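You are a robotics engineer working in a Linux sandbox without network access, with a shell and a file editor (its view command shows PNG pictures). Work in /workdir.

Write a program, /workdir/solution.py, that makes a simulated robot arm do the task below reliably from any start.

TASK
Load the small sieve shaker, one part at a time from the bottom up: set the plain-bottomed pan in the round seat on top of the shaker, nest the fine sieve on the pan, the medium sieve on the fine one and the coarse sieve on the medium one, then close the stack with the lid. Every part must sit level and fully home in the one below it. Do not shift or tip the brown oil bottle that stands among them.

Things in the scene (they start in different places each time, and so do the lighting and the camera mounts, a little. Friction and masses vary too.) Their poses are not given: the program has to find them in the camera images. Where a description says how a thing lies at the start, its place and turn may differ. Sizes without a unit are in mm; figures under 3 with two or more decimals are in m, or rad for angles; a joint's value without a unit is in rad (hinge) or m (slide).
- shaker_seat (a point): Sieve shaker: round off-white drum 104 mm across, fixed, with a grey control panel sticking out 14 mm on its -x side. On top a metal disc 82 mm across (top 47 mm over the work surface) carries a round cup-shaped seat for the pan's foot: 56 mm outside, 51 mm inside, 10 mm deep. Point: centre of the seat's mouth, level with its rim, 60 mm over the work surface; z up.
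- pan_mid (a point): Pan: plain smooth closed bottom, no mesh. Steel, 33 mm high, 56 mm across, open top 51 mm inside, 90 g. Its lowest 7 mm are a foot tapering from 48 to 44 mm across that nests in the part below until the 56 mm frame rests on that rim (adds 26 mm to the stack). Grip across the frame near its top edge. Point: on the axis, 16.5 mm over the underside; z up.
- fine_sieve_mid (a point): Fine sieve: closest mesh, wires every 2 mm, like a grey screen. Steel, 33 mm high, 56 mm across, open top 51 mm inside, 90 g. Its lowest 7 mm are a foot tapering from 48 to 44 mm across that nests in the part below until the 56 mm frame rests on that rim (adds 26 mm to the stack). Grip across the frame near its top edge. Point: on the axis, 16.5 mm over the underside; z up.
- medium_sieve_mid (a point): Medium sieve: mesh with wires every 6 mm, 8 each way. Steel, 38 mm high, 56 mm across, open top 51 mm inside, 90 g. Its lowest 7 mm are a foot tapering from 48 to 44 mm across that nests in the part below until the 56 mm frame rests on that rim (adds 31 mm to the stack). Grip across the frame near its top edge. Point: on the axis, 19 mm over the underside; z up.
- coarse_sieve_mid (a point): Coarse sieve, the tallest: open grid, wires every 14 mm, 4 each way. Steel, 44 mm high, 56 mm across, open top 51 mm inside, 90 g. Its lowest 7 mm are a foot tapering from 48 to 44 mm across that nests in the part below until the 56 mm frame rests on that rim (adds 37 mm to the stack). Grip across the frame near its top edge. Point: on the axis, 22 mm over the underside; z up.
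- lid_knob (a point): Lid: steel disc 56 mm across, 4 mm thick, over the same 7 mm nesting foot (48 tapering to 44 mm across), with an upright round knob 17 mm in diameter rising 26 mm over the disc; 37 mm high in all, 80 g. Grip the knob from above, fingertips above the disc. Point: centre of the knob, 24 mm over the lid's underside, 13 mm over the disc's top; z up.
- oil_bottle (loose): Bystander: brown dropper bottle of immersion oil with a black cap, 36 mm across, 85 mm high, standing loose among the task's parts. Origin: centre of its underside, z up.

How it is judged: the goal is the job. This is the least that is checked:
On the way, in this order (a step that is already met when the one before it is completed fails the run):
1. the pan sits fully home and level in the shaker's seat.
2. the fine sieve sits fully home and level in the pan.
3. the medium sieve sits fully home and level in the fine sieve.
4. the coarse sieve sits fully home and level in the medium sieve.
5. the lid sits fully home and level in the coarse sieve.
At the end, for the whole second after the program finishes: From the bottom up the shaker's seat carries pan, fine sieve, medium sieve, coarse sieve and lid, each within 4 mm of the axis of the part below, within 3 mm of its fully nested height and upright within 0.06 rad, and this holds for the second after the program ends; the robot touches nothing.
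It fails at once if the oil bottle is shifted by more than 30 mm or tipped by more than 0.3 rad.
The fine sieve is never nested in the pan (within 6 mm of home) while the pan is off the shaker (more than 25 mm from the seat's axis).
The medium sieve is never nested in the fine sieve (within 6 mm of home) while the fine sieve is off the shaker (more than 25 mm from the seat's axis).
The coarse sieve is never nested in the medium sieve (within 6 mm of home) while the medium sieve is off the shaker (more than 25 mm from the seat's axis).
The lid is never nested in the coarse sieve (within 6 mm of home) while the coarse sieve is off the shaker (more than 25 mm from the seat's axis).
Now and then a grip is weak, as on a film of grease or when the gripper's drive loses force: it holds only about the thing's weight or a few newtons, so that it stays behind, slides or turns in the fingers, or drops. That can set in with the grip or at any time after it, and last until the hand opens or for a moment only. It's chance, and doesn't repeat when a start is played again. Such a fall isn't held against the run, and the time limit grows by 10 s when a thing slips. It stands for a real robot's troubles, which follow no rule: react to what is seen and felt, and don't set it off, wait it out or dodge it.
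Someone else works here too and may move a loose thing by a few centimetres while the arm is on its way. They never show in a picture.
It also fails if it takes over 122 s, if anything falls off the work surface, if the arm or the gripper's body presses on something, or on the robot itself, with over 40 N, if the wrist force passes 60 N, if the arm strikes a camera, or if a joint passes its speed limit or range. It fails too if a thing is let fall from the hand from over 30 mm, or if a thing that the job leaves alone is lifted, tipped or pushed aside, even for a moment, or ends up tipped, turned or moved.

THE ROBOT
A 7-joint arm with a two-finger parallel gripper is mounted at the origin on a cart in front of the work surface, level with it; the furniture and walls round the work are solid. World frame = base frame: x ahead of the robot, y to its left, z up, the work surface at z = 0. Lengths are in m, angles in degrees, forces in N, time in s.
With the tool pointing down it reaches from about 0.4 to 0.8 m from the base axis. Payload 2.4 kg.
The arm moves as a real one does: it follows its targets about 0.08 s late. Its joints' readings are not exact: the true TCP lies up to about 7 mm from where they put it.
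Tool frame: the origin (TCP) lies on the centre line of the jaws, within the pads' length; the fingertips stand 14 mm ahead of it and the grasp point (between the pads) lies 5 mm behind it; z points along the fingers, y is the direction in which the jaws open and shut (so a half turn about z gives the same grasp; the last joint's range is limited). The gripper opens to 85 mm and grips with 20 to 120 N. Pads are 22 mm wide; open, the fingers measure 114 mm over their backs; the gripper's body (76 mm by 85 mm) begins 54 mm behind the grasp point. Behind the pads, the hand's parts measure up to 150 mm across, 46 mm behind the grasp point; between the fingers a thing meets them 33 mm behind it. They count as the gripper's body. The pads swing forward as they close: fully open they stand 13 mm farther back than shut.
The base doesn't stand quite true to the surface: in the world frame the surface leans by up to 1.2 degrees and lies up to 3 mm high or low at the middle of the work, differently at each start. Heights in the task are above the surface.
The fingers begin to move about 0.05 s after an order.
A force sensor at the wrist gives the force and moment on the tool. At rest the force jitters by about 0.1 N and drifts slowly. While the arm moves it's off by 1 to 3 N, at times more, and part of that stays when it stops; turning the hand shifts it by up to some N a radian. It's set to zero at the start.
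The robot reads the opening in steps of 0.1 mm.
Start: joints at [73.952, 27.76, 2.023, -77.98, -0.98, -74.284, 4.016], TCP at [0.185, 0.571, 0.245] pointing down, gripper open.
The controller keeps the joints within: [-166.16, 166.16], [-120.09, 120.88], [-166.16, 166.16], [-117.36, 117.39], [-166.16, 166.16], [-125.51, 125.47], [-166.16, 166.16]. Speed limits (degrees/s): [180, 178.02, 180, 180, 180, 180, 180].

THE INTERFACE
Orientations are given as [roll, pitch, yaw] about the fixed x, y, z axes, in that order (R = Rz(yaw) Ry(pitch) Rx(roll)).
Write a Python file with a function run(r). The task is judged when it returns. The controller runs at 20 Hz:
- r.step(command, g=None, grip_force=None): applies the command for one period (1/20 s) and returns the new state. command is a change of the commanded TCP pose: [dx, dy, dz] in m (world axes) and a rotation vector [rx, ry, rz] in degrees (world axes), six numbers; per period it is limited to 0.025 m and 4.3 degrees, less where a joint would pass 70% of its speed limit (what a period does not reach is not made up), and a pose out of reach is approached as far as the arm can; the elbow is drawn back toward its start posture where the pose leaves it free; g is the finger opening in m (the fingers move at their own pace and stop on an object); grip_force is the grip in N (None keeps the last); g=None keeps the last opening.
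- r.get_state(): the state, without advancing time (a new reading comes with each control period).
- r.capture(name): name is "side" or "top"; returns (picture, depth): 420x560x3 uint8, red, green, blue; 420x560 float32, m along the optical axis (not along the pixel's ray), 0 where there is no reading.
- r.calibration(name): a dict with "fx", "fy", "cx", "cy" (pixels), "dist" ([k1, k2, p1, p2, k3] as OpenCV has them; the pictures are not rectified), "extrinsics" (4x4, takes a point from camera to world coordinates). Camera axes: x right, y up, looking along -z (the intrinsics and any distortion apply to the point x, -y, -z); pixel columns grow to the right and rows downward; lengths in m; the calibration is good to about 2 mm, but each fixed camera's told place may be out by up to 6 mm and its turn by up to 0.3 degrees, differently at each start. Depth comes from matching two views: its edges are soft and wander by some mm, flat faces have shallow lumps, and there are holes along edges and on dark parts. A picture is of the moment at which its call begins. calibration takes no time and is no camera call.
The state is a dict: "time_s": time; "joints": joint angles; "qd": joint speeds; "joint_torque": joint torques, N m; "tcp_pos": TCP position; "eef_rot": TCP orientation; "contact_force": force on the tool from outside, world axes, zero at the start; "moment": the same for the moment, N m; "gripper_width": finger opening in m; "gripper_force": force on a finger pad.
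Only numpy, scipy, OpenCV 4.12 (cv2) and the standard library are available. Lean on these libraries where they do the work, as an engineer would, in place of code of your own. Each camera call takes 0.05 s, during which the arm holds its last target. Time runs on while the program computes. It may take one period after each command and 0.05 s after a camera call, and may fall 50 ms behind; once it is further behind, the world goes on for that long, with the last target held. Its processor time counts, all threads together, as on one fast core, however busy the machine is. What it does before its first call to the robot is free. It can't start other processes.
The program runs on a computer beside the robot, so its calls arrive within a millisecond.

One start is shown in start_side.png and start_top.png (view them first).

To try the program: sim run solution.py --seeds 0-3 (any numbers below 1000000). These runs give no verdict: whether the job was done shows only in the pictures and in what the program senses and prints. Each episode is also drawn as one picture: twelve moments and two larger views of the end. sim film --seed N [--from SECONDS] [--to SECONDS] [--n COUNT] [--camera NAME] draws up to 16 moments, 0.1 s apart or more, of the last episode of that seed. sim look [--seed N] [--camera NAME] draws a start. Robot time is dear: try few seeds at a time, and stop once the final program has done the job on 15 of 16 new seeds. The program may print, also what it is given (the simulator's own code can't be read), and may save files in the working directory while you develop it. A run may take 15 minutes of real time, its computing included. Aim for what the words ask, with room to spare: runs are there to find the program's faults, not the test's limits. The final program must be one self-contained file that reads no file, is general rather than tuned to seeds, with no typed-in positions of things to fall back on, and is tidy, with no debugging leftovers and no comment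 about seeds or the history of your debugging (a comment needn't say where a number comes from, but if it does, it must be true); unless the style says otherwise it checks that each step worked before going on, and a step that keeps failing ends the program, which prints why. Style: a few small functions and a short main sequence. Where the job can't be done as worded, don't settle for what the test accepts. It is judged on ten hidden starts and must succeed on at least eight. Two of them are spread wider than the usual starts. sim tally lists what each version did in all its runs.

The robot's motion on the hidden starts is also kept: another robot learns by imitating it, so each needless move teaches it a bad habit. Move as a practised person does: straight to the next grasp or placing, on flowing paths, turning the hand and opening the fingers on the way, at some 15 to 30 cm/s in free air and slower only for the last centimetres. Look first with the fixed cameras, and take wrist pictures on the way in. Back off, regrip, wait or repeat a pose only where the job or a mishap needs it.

View /workdir/start_side.png

View /workdir/start_top.png

```bash
cd /workdir; ls -la; sim --help; sim run --help; sim film --help; nproc; python3 -c "import cv2, scipy, matplotlib"
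```

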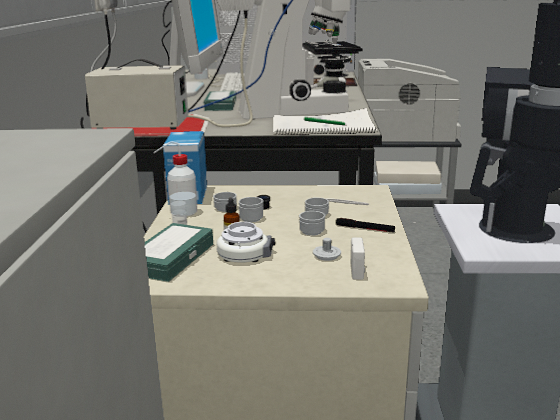

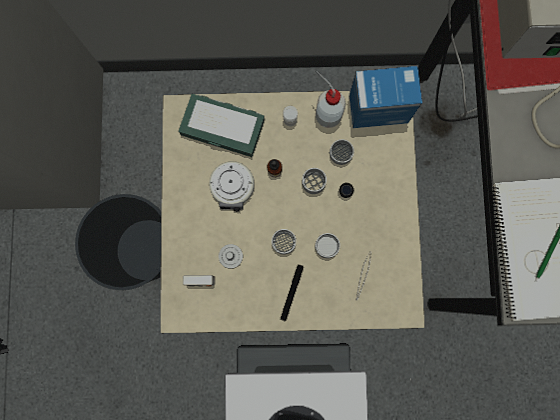

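```text
total 672
drwxr-xr-x  3 agent agent   4096 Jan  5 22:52 .
drwxr-xr-x 23 root  root    4096 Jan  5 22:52 ..
drwxr-xr-x  2 agent agent   4096 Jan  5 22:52 pics
-rw-r--r--  1 agent agent 339678 Jan  1  1970 start_side.png
-rw-r--r--  1 agent agent 334937 Jan  1  1970 start_top.png
usage: sim [-h] {run,look,film,tally} ...

positional arguments:
  {run,look,film,tally}

options:
  -h, --help            show this help message and exit
usage: sim run [-h] [--seeds SEEDS] [--film] program

positional arguments:
  program

options:
  -h, --help     show this help message and exit
  --seeds SEEDS
  --film
usage: sim film [-h] [--seed SEED] [--from START] [--to STOP] [--n N]
                [--camera CAMERA]

options:
  -h, --help       show this help message and exit
  --seed SEED
  --from START
  --to STOP
  --n N
  --camera CAMERA
4
Traceback (most recent call last):
  File "<string>", line 1, in <module>
    import cv2, scipy, matplotlib
ModuleNotFoundError: No module named 'matplotlib'
```

```bash
cd /workdir; mkdir -p data; cat > grab.py <<'E'
import numpy as np, pickle, os, time
def run(r):
    d={'s':r.get_state()}
    for c in ('top','side'):
        d[c]=[r.capture(c) for _ in range(4)]
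        d[c+'_cal']=r.calibration(c)
    k='%.6f'%d['top_cal']['extrinsics'][0][3]
    pickle.dump(d,open('/workdir/data/g_%s.pkl'%k,'wb'))
    print(k)
    print(d['s']); print(d['top_cal'],d['side_cal'])
E
time sim run grab.py --seeds 0-11 > grab.log; head -c 4000 grab.log; ls data pics
```

```text
seed 0: ran (1.7 s)
  peaks (forces smoothed over 0.04 s; joint_speed as a share of its limit): {'wrist_N': 0.02, 'joint_speed': 0.0}
  printed:
    0.352351
    {'time_s': 0.0, 'joints': array([ 73.95183941,  27.81876805,   2.02690785, -77.98257207,
            -0.97450508, -74.28400254,   4.01659763]), 'qd': array([-0.14509133, -0.06852237, -0.11560431,  0.01730719,  0.08308512,
            0.122194  ,  0.00928464]), 'joint_torque': array([-9.83247801e-02, -3.53614134e+01, -1.64378723e+00,  1.65694826e+01,
           -6.37328358e-01, -1.34451479e-02,  2.81100796e-02]), 'tcp_pos': array([0.185106  , 0.57066274, 0.24461589]), 'eef_rot': array([-1.79996764e+02,  6.87285220e-02,  7.20280844e+01]), 'contact_force': array([0., 0., 0.]), 'moment': array([-0.00405777, -0.00262471, -0.00610352]), 'gripper_force': 0.0, 'gripper_width': 0.085384}
    {'fx': 596.0073470239738, 'fy': 596.0073470239738, 'cx': 281.0584088004204, 'cy': 205.53256564371762, 'dist': array([-0.02319503,  0.        ,  0.        ,  0.        ,  0.        ]), 'extrinsics': array([[ 2.62471450e-03,  9.89183030e-01, -1.46663027e-01,
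             3.52350701e-01],
           [-9.99956242e-01,  1.27931023e-03, -9.26700956e-03,
             8.54075817e-03],
           [-8.97914109e-03,  1.46680933e-01,  9.89143103e-01,
             1.36971102e+00],
           [ 0.00000000e+00,  0.00000000e+00,  0.00000000e+00,
             1.00000000e+00]])} {'fx': 608.2818053877809, 'fy': 608.2818053877809, 'cx': 268.8692992064663, 'cy': 205.53316900929605, 'dist': array([-0.06788143,  0.        ,  0.        ,  0.        ,  0.        ]), 'extrinsics': array([[-0.9960493 ,  0.01729615, -0.08710125,  0.41064776],
           [-0.0877878 , -0.33960008,  0.93646414,  1.24171277],
           [-0.01338236,  0.94041088,  0.33977682,  0.52144365],
           [ 0.        ,  0.        ,  0.        ,  1.        ]])}
seed 1: ran (1.7 s)
  peaks (forces smoothed over 0.04 s; joint_speed as a share of its limit): {'wrist_N': 0.03, 'joint_speed': 0.0}
  printed:
    0.374236
    {'time_s': 0.0, 'joints': array([ 73.95402744,  27.81800449,   2.02711777, -78.02906918,
            -0.974219  , -74.2842945 ,   4.01639181]), 'qd': array([-0.11399838, -0.00696208,  0.14963927,  0.13342408,  0.08608179,
            0.06328718,  0.05841619]), 'joint_torque': array([-6.19027994e-01, -3.47848145e+01, -1.76919011e+00,  1.43110673e+01,
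           -6.39150271e-01,  3.16484606e-02,  2.76215978e-02]), 'tcp_pos': array([0.18499363, 0.57034833, 0.24430627]), 'eef_rot': array([-1.79999399e+02,  1.14672071e-01,  7.20313493e+01]), 'contact_force': array([0., 0., 0.]), 'moment': array([ 0.00602302, -0.01378039,  0.00407707]), 'gripper_force': 0.0, 'gripper_width': 0.085384}
    {'fx': 596.0073470239738, 'fy': 596.0073470239738, 'cx': 281.0584088004204, 'cy': 205.53256564371762, 'dist': array([-0.02319503,  0.        ,  0.        ,  0.        ,  0.        ]), 'extrinsics': array([[-0.01909188,  0.99416365, -0.10617974,  0.3742364 ],
           [-0.99980117, -0.01837224,  0.0077517 ,  0.0145903 ],
           [ 0.0057557 ,  0.10630663,  0.99431674,  1.36507589],
           [ 0.        ,  0.        ,  0.        ,  1.        ]])} {'fx': 608.2818053877809, 'fy': 608.2818053877809, 'cx': 268.8692992064663, 'cy': 205.53316900929605, 'dist': array([-0.06788143,  0.        ,  0.        ,  0.        ,  0.        ]), 'extrinsics': array([[-0.99737795,  0.03368538, -0.06405095,  0.4368059 ],
           [-0.07177214, -0.34701377,  0.93510973,  1.25301182],
           [ 0.00927296,  0.93725489,  0.34852156,  0.52832343],
           [ 0.        ,  0.        ,  0.        ,  1.        ]])}
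seed 2: ran (1.7 s)
  peaks (forces smoothed over 0.04 s; joint_speed as a share of its limit): {'wrist_N': 0.02, 'joint_speed': 0.0}
  printed:
    0.333031
    {'time_s': 0.0, 'joints': array([ 73.95161517,  27.8190821 ,   2.02673928, -78.02868553,
            -0.97463516, -74.28349956,   4.01646746]), 'qd': array([ 0.08754843,  0.04710196,  0.09142136data:
g_0.318612.pkl
g_0.325716.pkl
g_0.328780.pkl
g_0.333031.pkl
g_0.336749.pkl
g_0.340236.pkl
g_0.344516.pkl
g_0.352351.pkl
g_0.355894.pkl
g_0.359839.pkl
g_0.369834.pkl
g_0.374236.pkl

pics:

real	0m55.403s
user	0m0.040s
sys	0m0.004s
```

```bash
cd /workdir; cat > ren.py <<'E'
import re,os,sys
t=open(sys.argv[1]).read()
for s,k in re.findall(r'seed (\d+):.*?printed:\s+(\S+)',t,re.S):
    if os.path.exists(f'data/g_{k}.pkl'): os.rename(f'data/g_{k}.pkl',f'data/s{s}.pkl')
E
python3 ren.py grab.log; cat > v.py <<'E'
import pickle,cv2,numpy as np
ims=[]
for s in range(12):
    d=pickle.load(open(f'data/s{s}.pkl','rb'))
    ims.append(cv2.resize(d['top'][0][0][60:360,130:450,::-1],None,fx=1.5,fy=1.5,interpolation=cv2.INTER_CUBIC))
cv2.imwrite('a.png',np.vstack([np.hstack(ims[i:i+4]) for i in (0,4,8)]))
d=pickle.load(open('data/s0.pkl','rb'))
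def cloud(dep,c):
    K=np.array([[c['fx'],0,c['cx']],[0,c['fy'],c['cy']],[0,0,1]])
    v,u=np.mgrid[:420,:560]
    n=cv2.undistortPoints(np.stack([u,v],-1).reshape(-1,1,2).astype(float),K,c['dist']).reshape(420,560,2)
    p=np.dstack([n[...,0],-n[...,1],-np.ones((420,560))])*dep[...,None]
    E=c['extrinsics'];return p@E[:3,:3].T+E[:3,3]
rows=[]
for c,sl in (('top',np.s_[130:280,190:370]),('side',np.s_[160:290,195:375])):
    P=cloud(d[c][0][1],d[c+'_cal'])
    z=cv2.applyColorMap(np.clip((P[...,2]+.01)/.08*255,0,255).astype(np.uint8),cv2.COLORMAP_TURBO); z[d[c][0][1]==0]=0
    rows.append(cv2.resize(np.hstack([d[c][0][0][sl][...,::-1],z[sl]]),None,fx=5,fy=5,interpolation=cv2.INTER_NEAREST))
    a,b=d[c][0][1][sl],d[c][1][1][sl];m=(a>0)&(b>0)
    print(np.std((a-b)[m]),np.median(abs(a-b)[m]),np.std(d[c][0][0][sl].astype(float)-d[c][1][0][sl]))
cv2.imwrite('b.png',np.vstack(rows))
E
python3 v.py
```

View /workdir/a.png

View /workdir/b.png

```text
0.004838658 0.0032310486 1.2109632478545007
0.009110776 0.004583001 2.526992376614011
```

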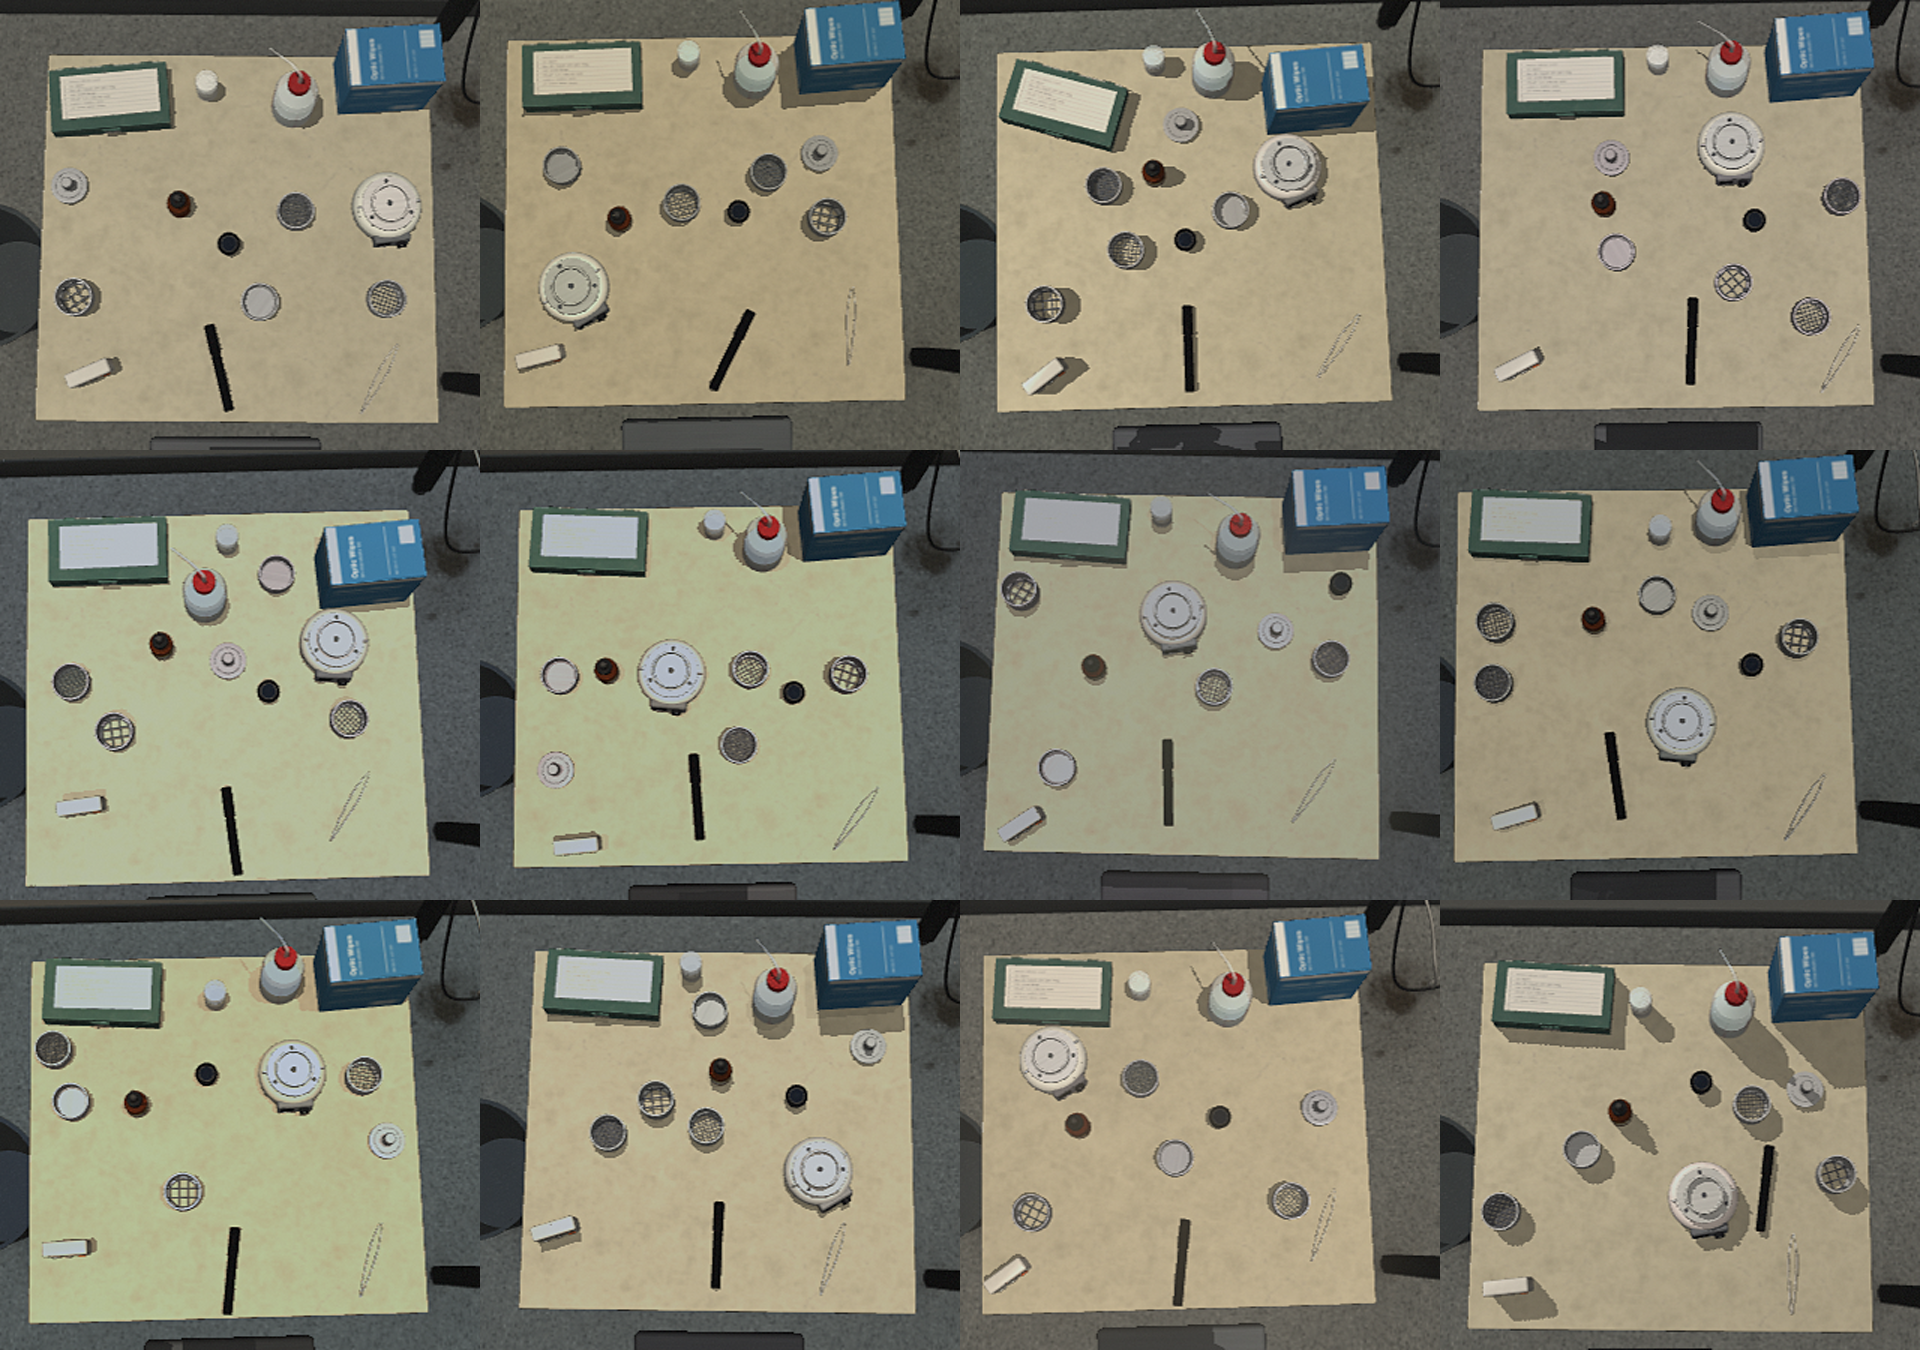

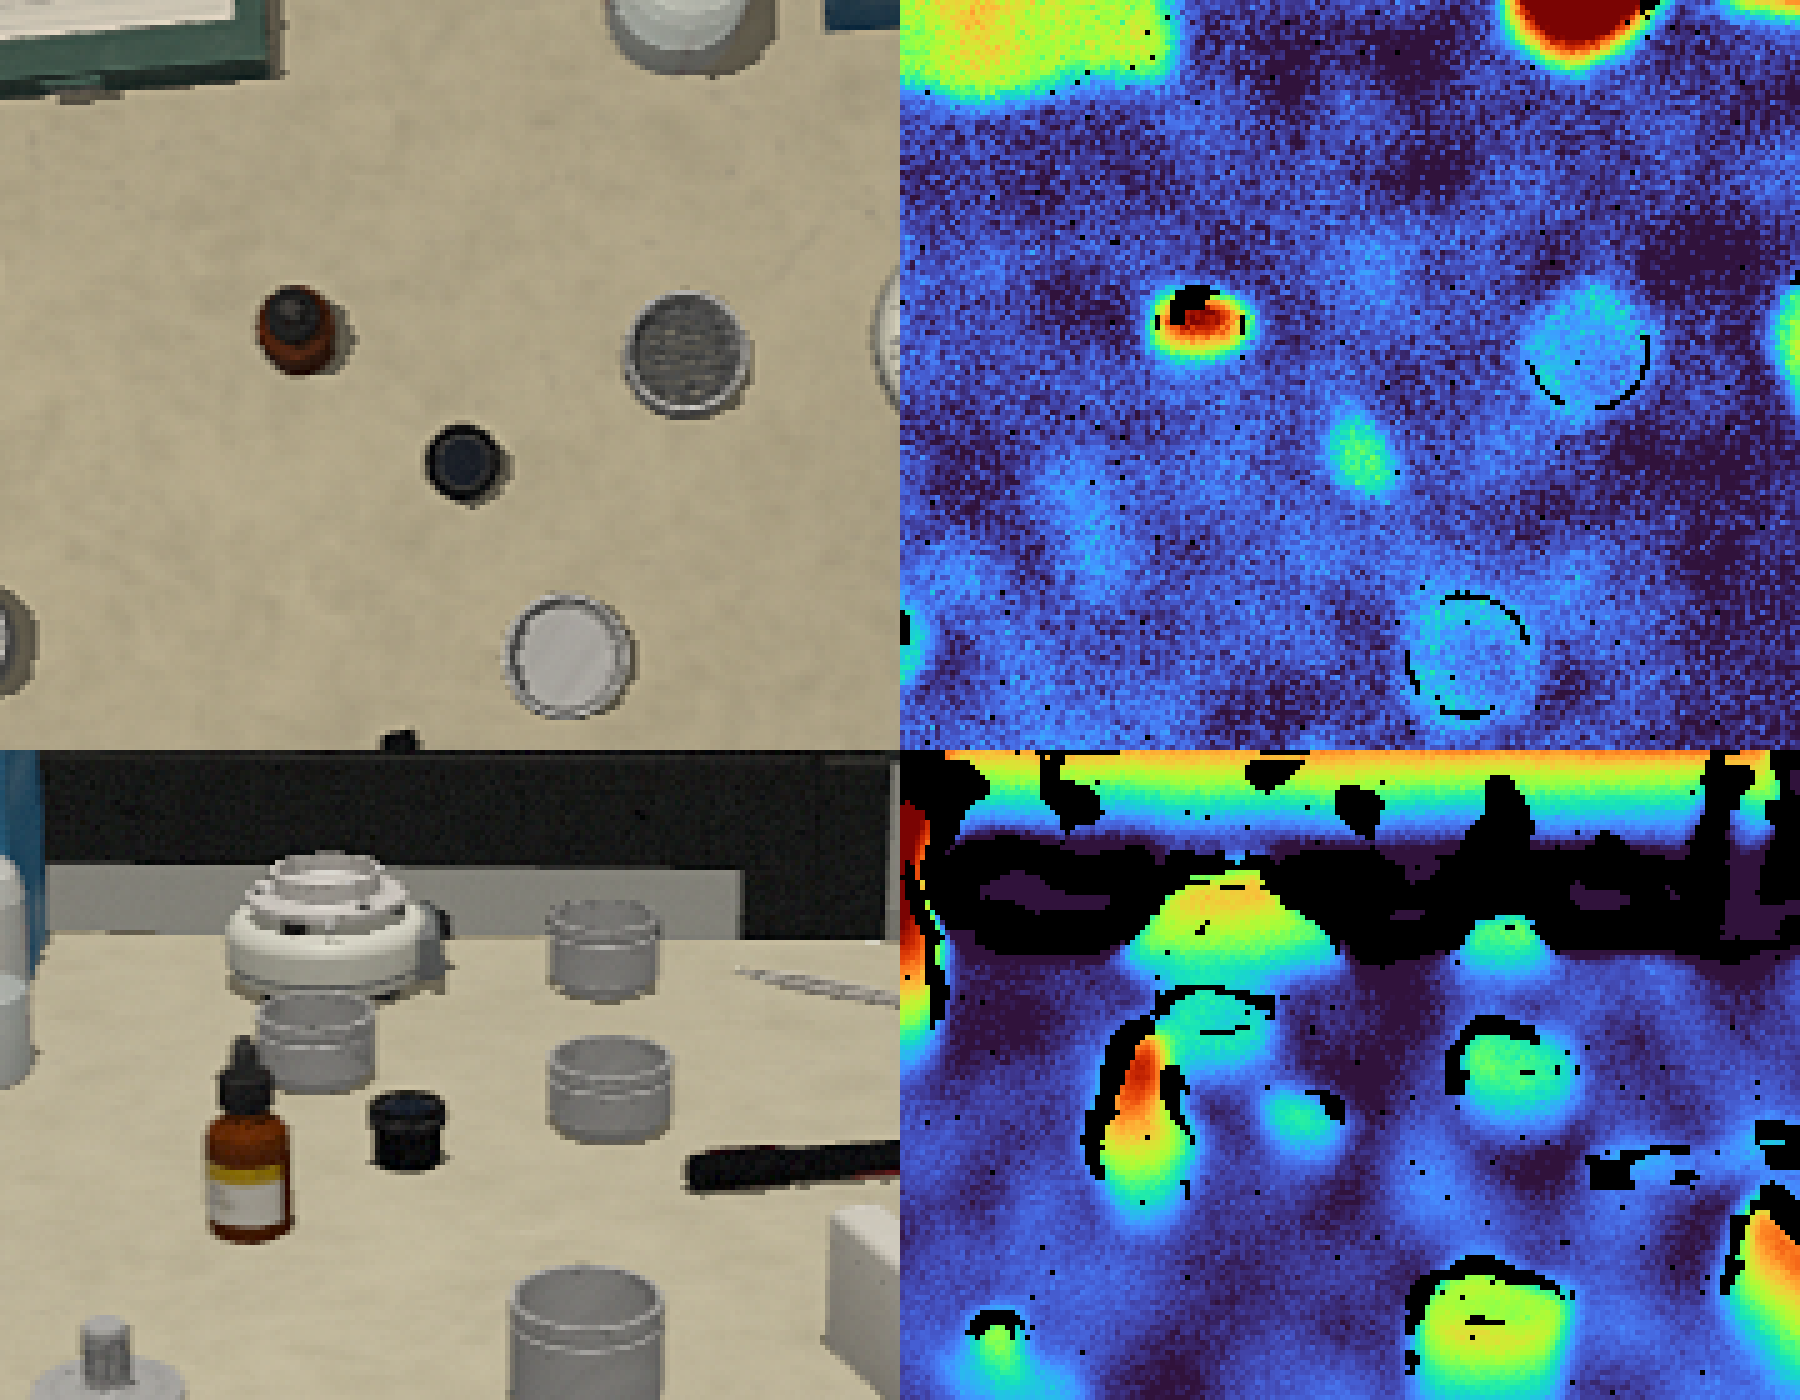

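```bash
cd /workdir; cat > hand.py <<'E'
import numpy as np, pickle
from scipy.spatial.transform import Rotation as R
def run(r):
    s=r.get_state()
    d={'s':s,'shots':[],'log':[]}
    for c in ('top','side'):
        d[c]=[r.capture(c) for _ in range(4)]
        d[c+'_cal']=r.calibration(c)
    p=s['tcp_pos'].copy(); q=R.from_euler('xyz',s['eef_rot'],degrees=True)
    for t,yaw,g in [((.42,.3,.16),45,.085),((.5,.2,.13),0,.085),((.5,.2,.13),90,.085),((.55,0,.13),90,.085),((.55,0,.13),0,.085),((.5,-.2,.13),0,.085),((.5,-.2,.13),-45,.085),((.5,-.2,.13),-90,.056)]:
        t=np.array(t); q2=R.from_euler('xyz',[180,0,yaw],degrees=True); rv=(q2*q.inv()).as_rotvec(degrees=True)
        n=45; u=np.linspace(0,1,n+1); w=np.diff(u*u*(3-2*u))
        for k in w: d['log'].append(r.step(np.r_[(t-p)*k,rv*k],g))
        for k in range(8): s=r.step(np.zeros(6)); d['log'].append(s)
        p,q=t,q2
        d['shots'].append((s,r.capture('top'),r.capture('side')))
    k='%.6f'%d['top_cal']['extrinsics'][0][3]
    pickle.dump(d,open('/workdir/data/g_%s.pkl'%k,'wb'))
    print(k)
    for s,_,_ in d['shots']: print(*[np.round(s[k],4) for k in ('tcp_pos','eef_rot','joints','contact_force','moment')])
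E
sim run hand.py --seeds 0 > h.log; cat h.log; python3 ren.py h.log; cat > v2.py <<'E'
import pickle,cv2,numpy as np
d=pickle.load(open('data/s0.pkl','rb'))
S=d['shots']
for n,i,sl in (('a',1,np.s_[120:420,100:420]),('b',2,np.s_[20:320,150:470])):
    ims=[cv2.resize(s[i][0][sl][...,::-1],None,fx=1.55,fy=1.55,interpolation=cv2.INTER_CUBIC) for s in S]
    cv2.imwrite(n+'.png',np.vstack([np.hstack(ims[:4]),np.hstack(ims[4:])]))
E
python3 v2.py
```

View /workdir/a.png

View /workdir/b.png

```text
seed 0: ran (23.7 s)
  peaks (forces smoothed over 0.04 s; joint_speed as a share of its limit): {'wrist_N': 0.59, 'joint_speed': 0.3}
  printed:
    0.352351
    [0.4198 0.3002 0.1602] [-1.799856e+02 -1.770000e-02  4.502270e+01] [ 46.2837  24.5888  -9.0197 -97.0526   4.3984 -58.6866  -9.2057] [ 0.7531 -0.2753 -0.0376] [ 0.0094 -0.0228  0.0079]
    [0.5003 0.2003 0.1306] [-1.799959e+02 -7.040000e-02 -4.000000e-03] [ 33.5462  29.7959 -11.0193 -94.3503   6.5167 -56.4165  20.3842] [ 1.2943 -1.2284 -0.026 ] [-0.0295 -0.0448 -0.0128]
    [0.5001 0.1999 0.1309] [ 1.799594e+02 -6.290000e-02  9.001220e+01] [ 20.9869  26.0286   5.8362 -98.3628  -3.0497 -55.6993 -62.0257] [-0.5566  0.1028 -0.0062] [ 0.0166  0.0062 -0.007 ]
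    [ 0.5501 -0.0007  0.1308] [ 1.799828e+02 -6.360000e-02  8.993030e+01] [  3.8455  28.5047  -0.5058 -94.7989   0.3636 -56.6767 -86.6939] [-0.6153  0.0636  0.0055] [0.0092 0.0278 0.0065]
    [5.501e-01 1.000e-04 1.307e-01] [-1.799992e+02 -4.580000e-02 -1.240000e-02] [ 12.7664  31.5584 -12.8502 -91.9079   7.9425 -57.3832  -2.4817] [ 1.1491 -1.0927  0.0493] [-0.0314 -0.03   -0.0218]
    [ 0.5005 -0.1998  0.1306] [-1.799987e+02 -3.930000e-02  4.500000e-02] [-12.4282  28.9376  -7.7126 -95.1008   4.4975 -56.2265 -21.6988] [ 1.3974 -1.1644  0.0528] [-0.0453 -0.0542 -0.0049]
    [ 0.5    -0.1999  0.1306] [ 1.799737e+02 -9.400000e-03 -4.500830e+01] [-10.7176  29.5368 -10.0862 -94.5802   5.9156 -56.4082  22.2469] [ 0.9943 -2.4255 -0.0442] [-0.0764 -0.0308 -0.0275]
    [ 0.5    -0.1999  0.1306] [ 1.79938e+02 -3.80000e-02 -9.00086e+01] [-10.0242  29.8192 -11.0442 -94.3296   6.4894 -56.5266  66.8138] [-0.1005 -2.84    0.0649] [-0.0764 -0.0088 -0.0403]
seed 0 drawn, picture: /workdir/pics/film_13_0.png
1 run
```

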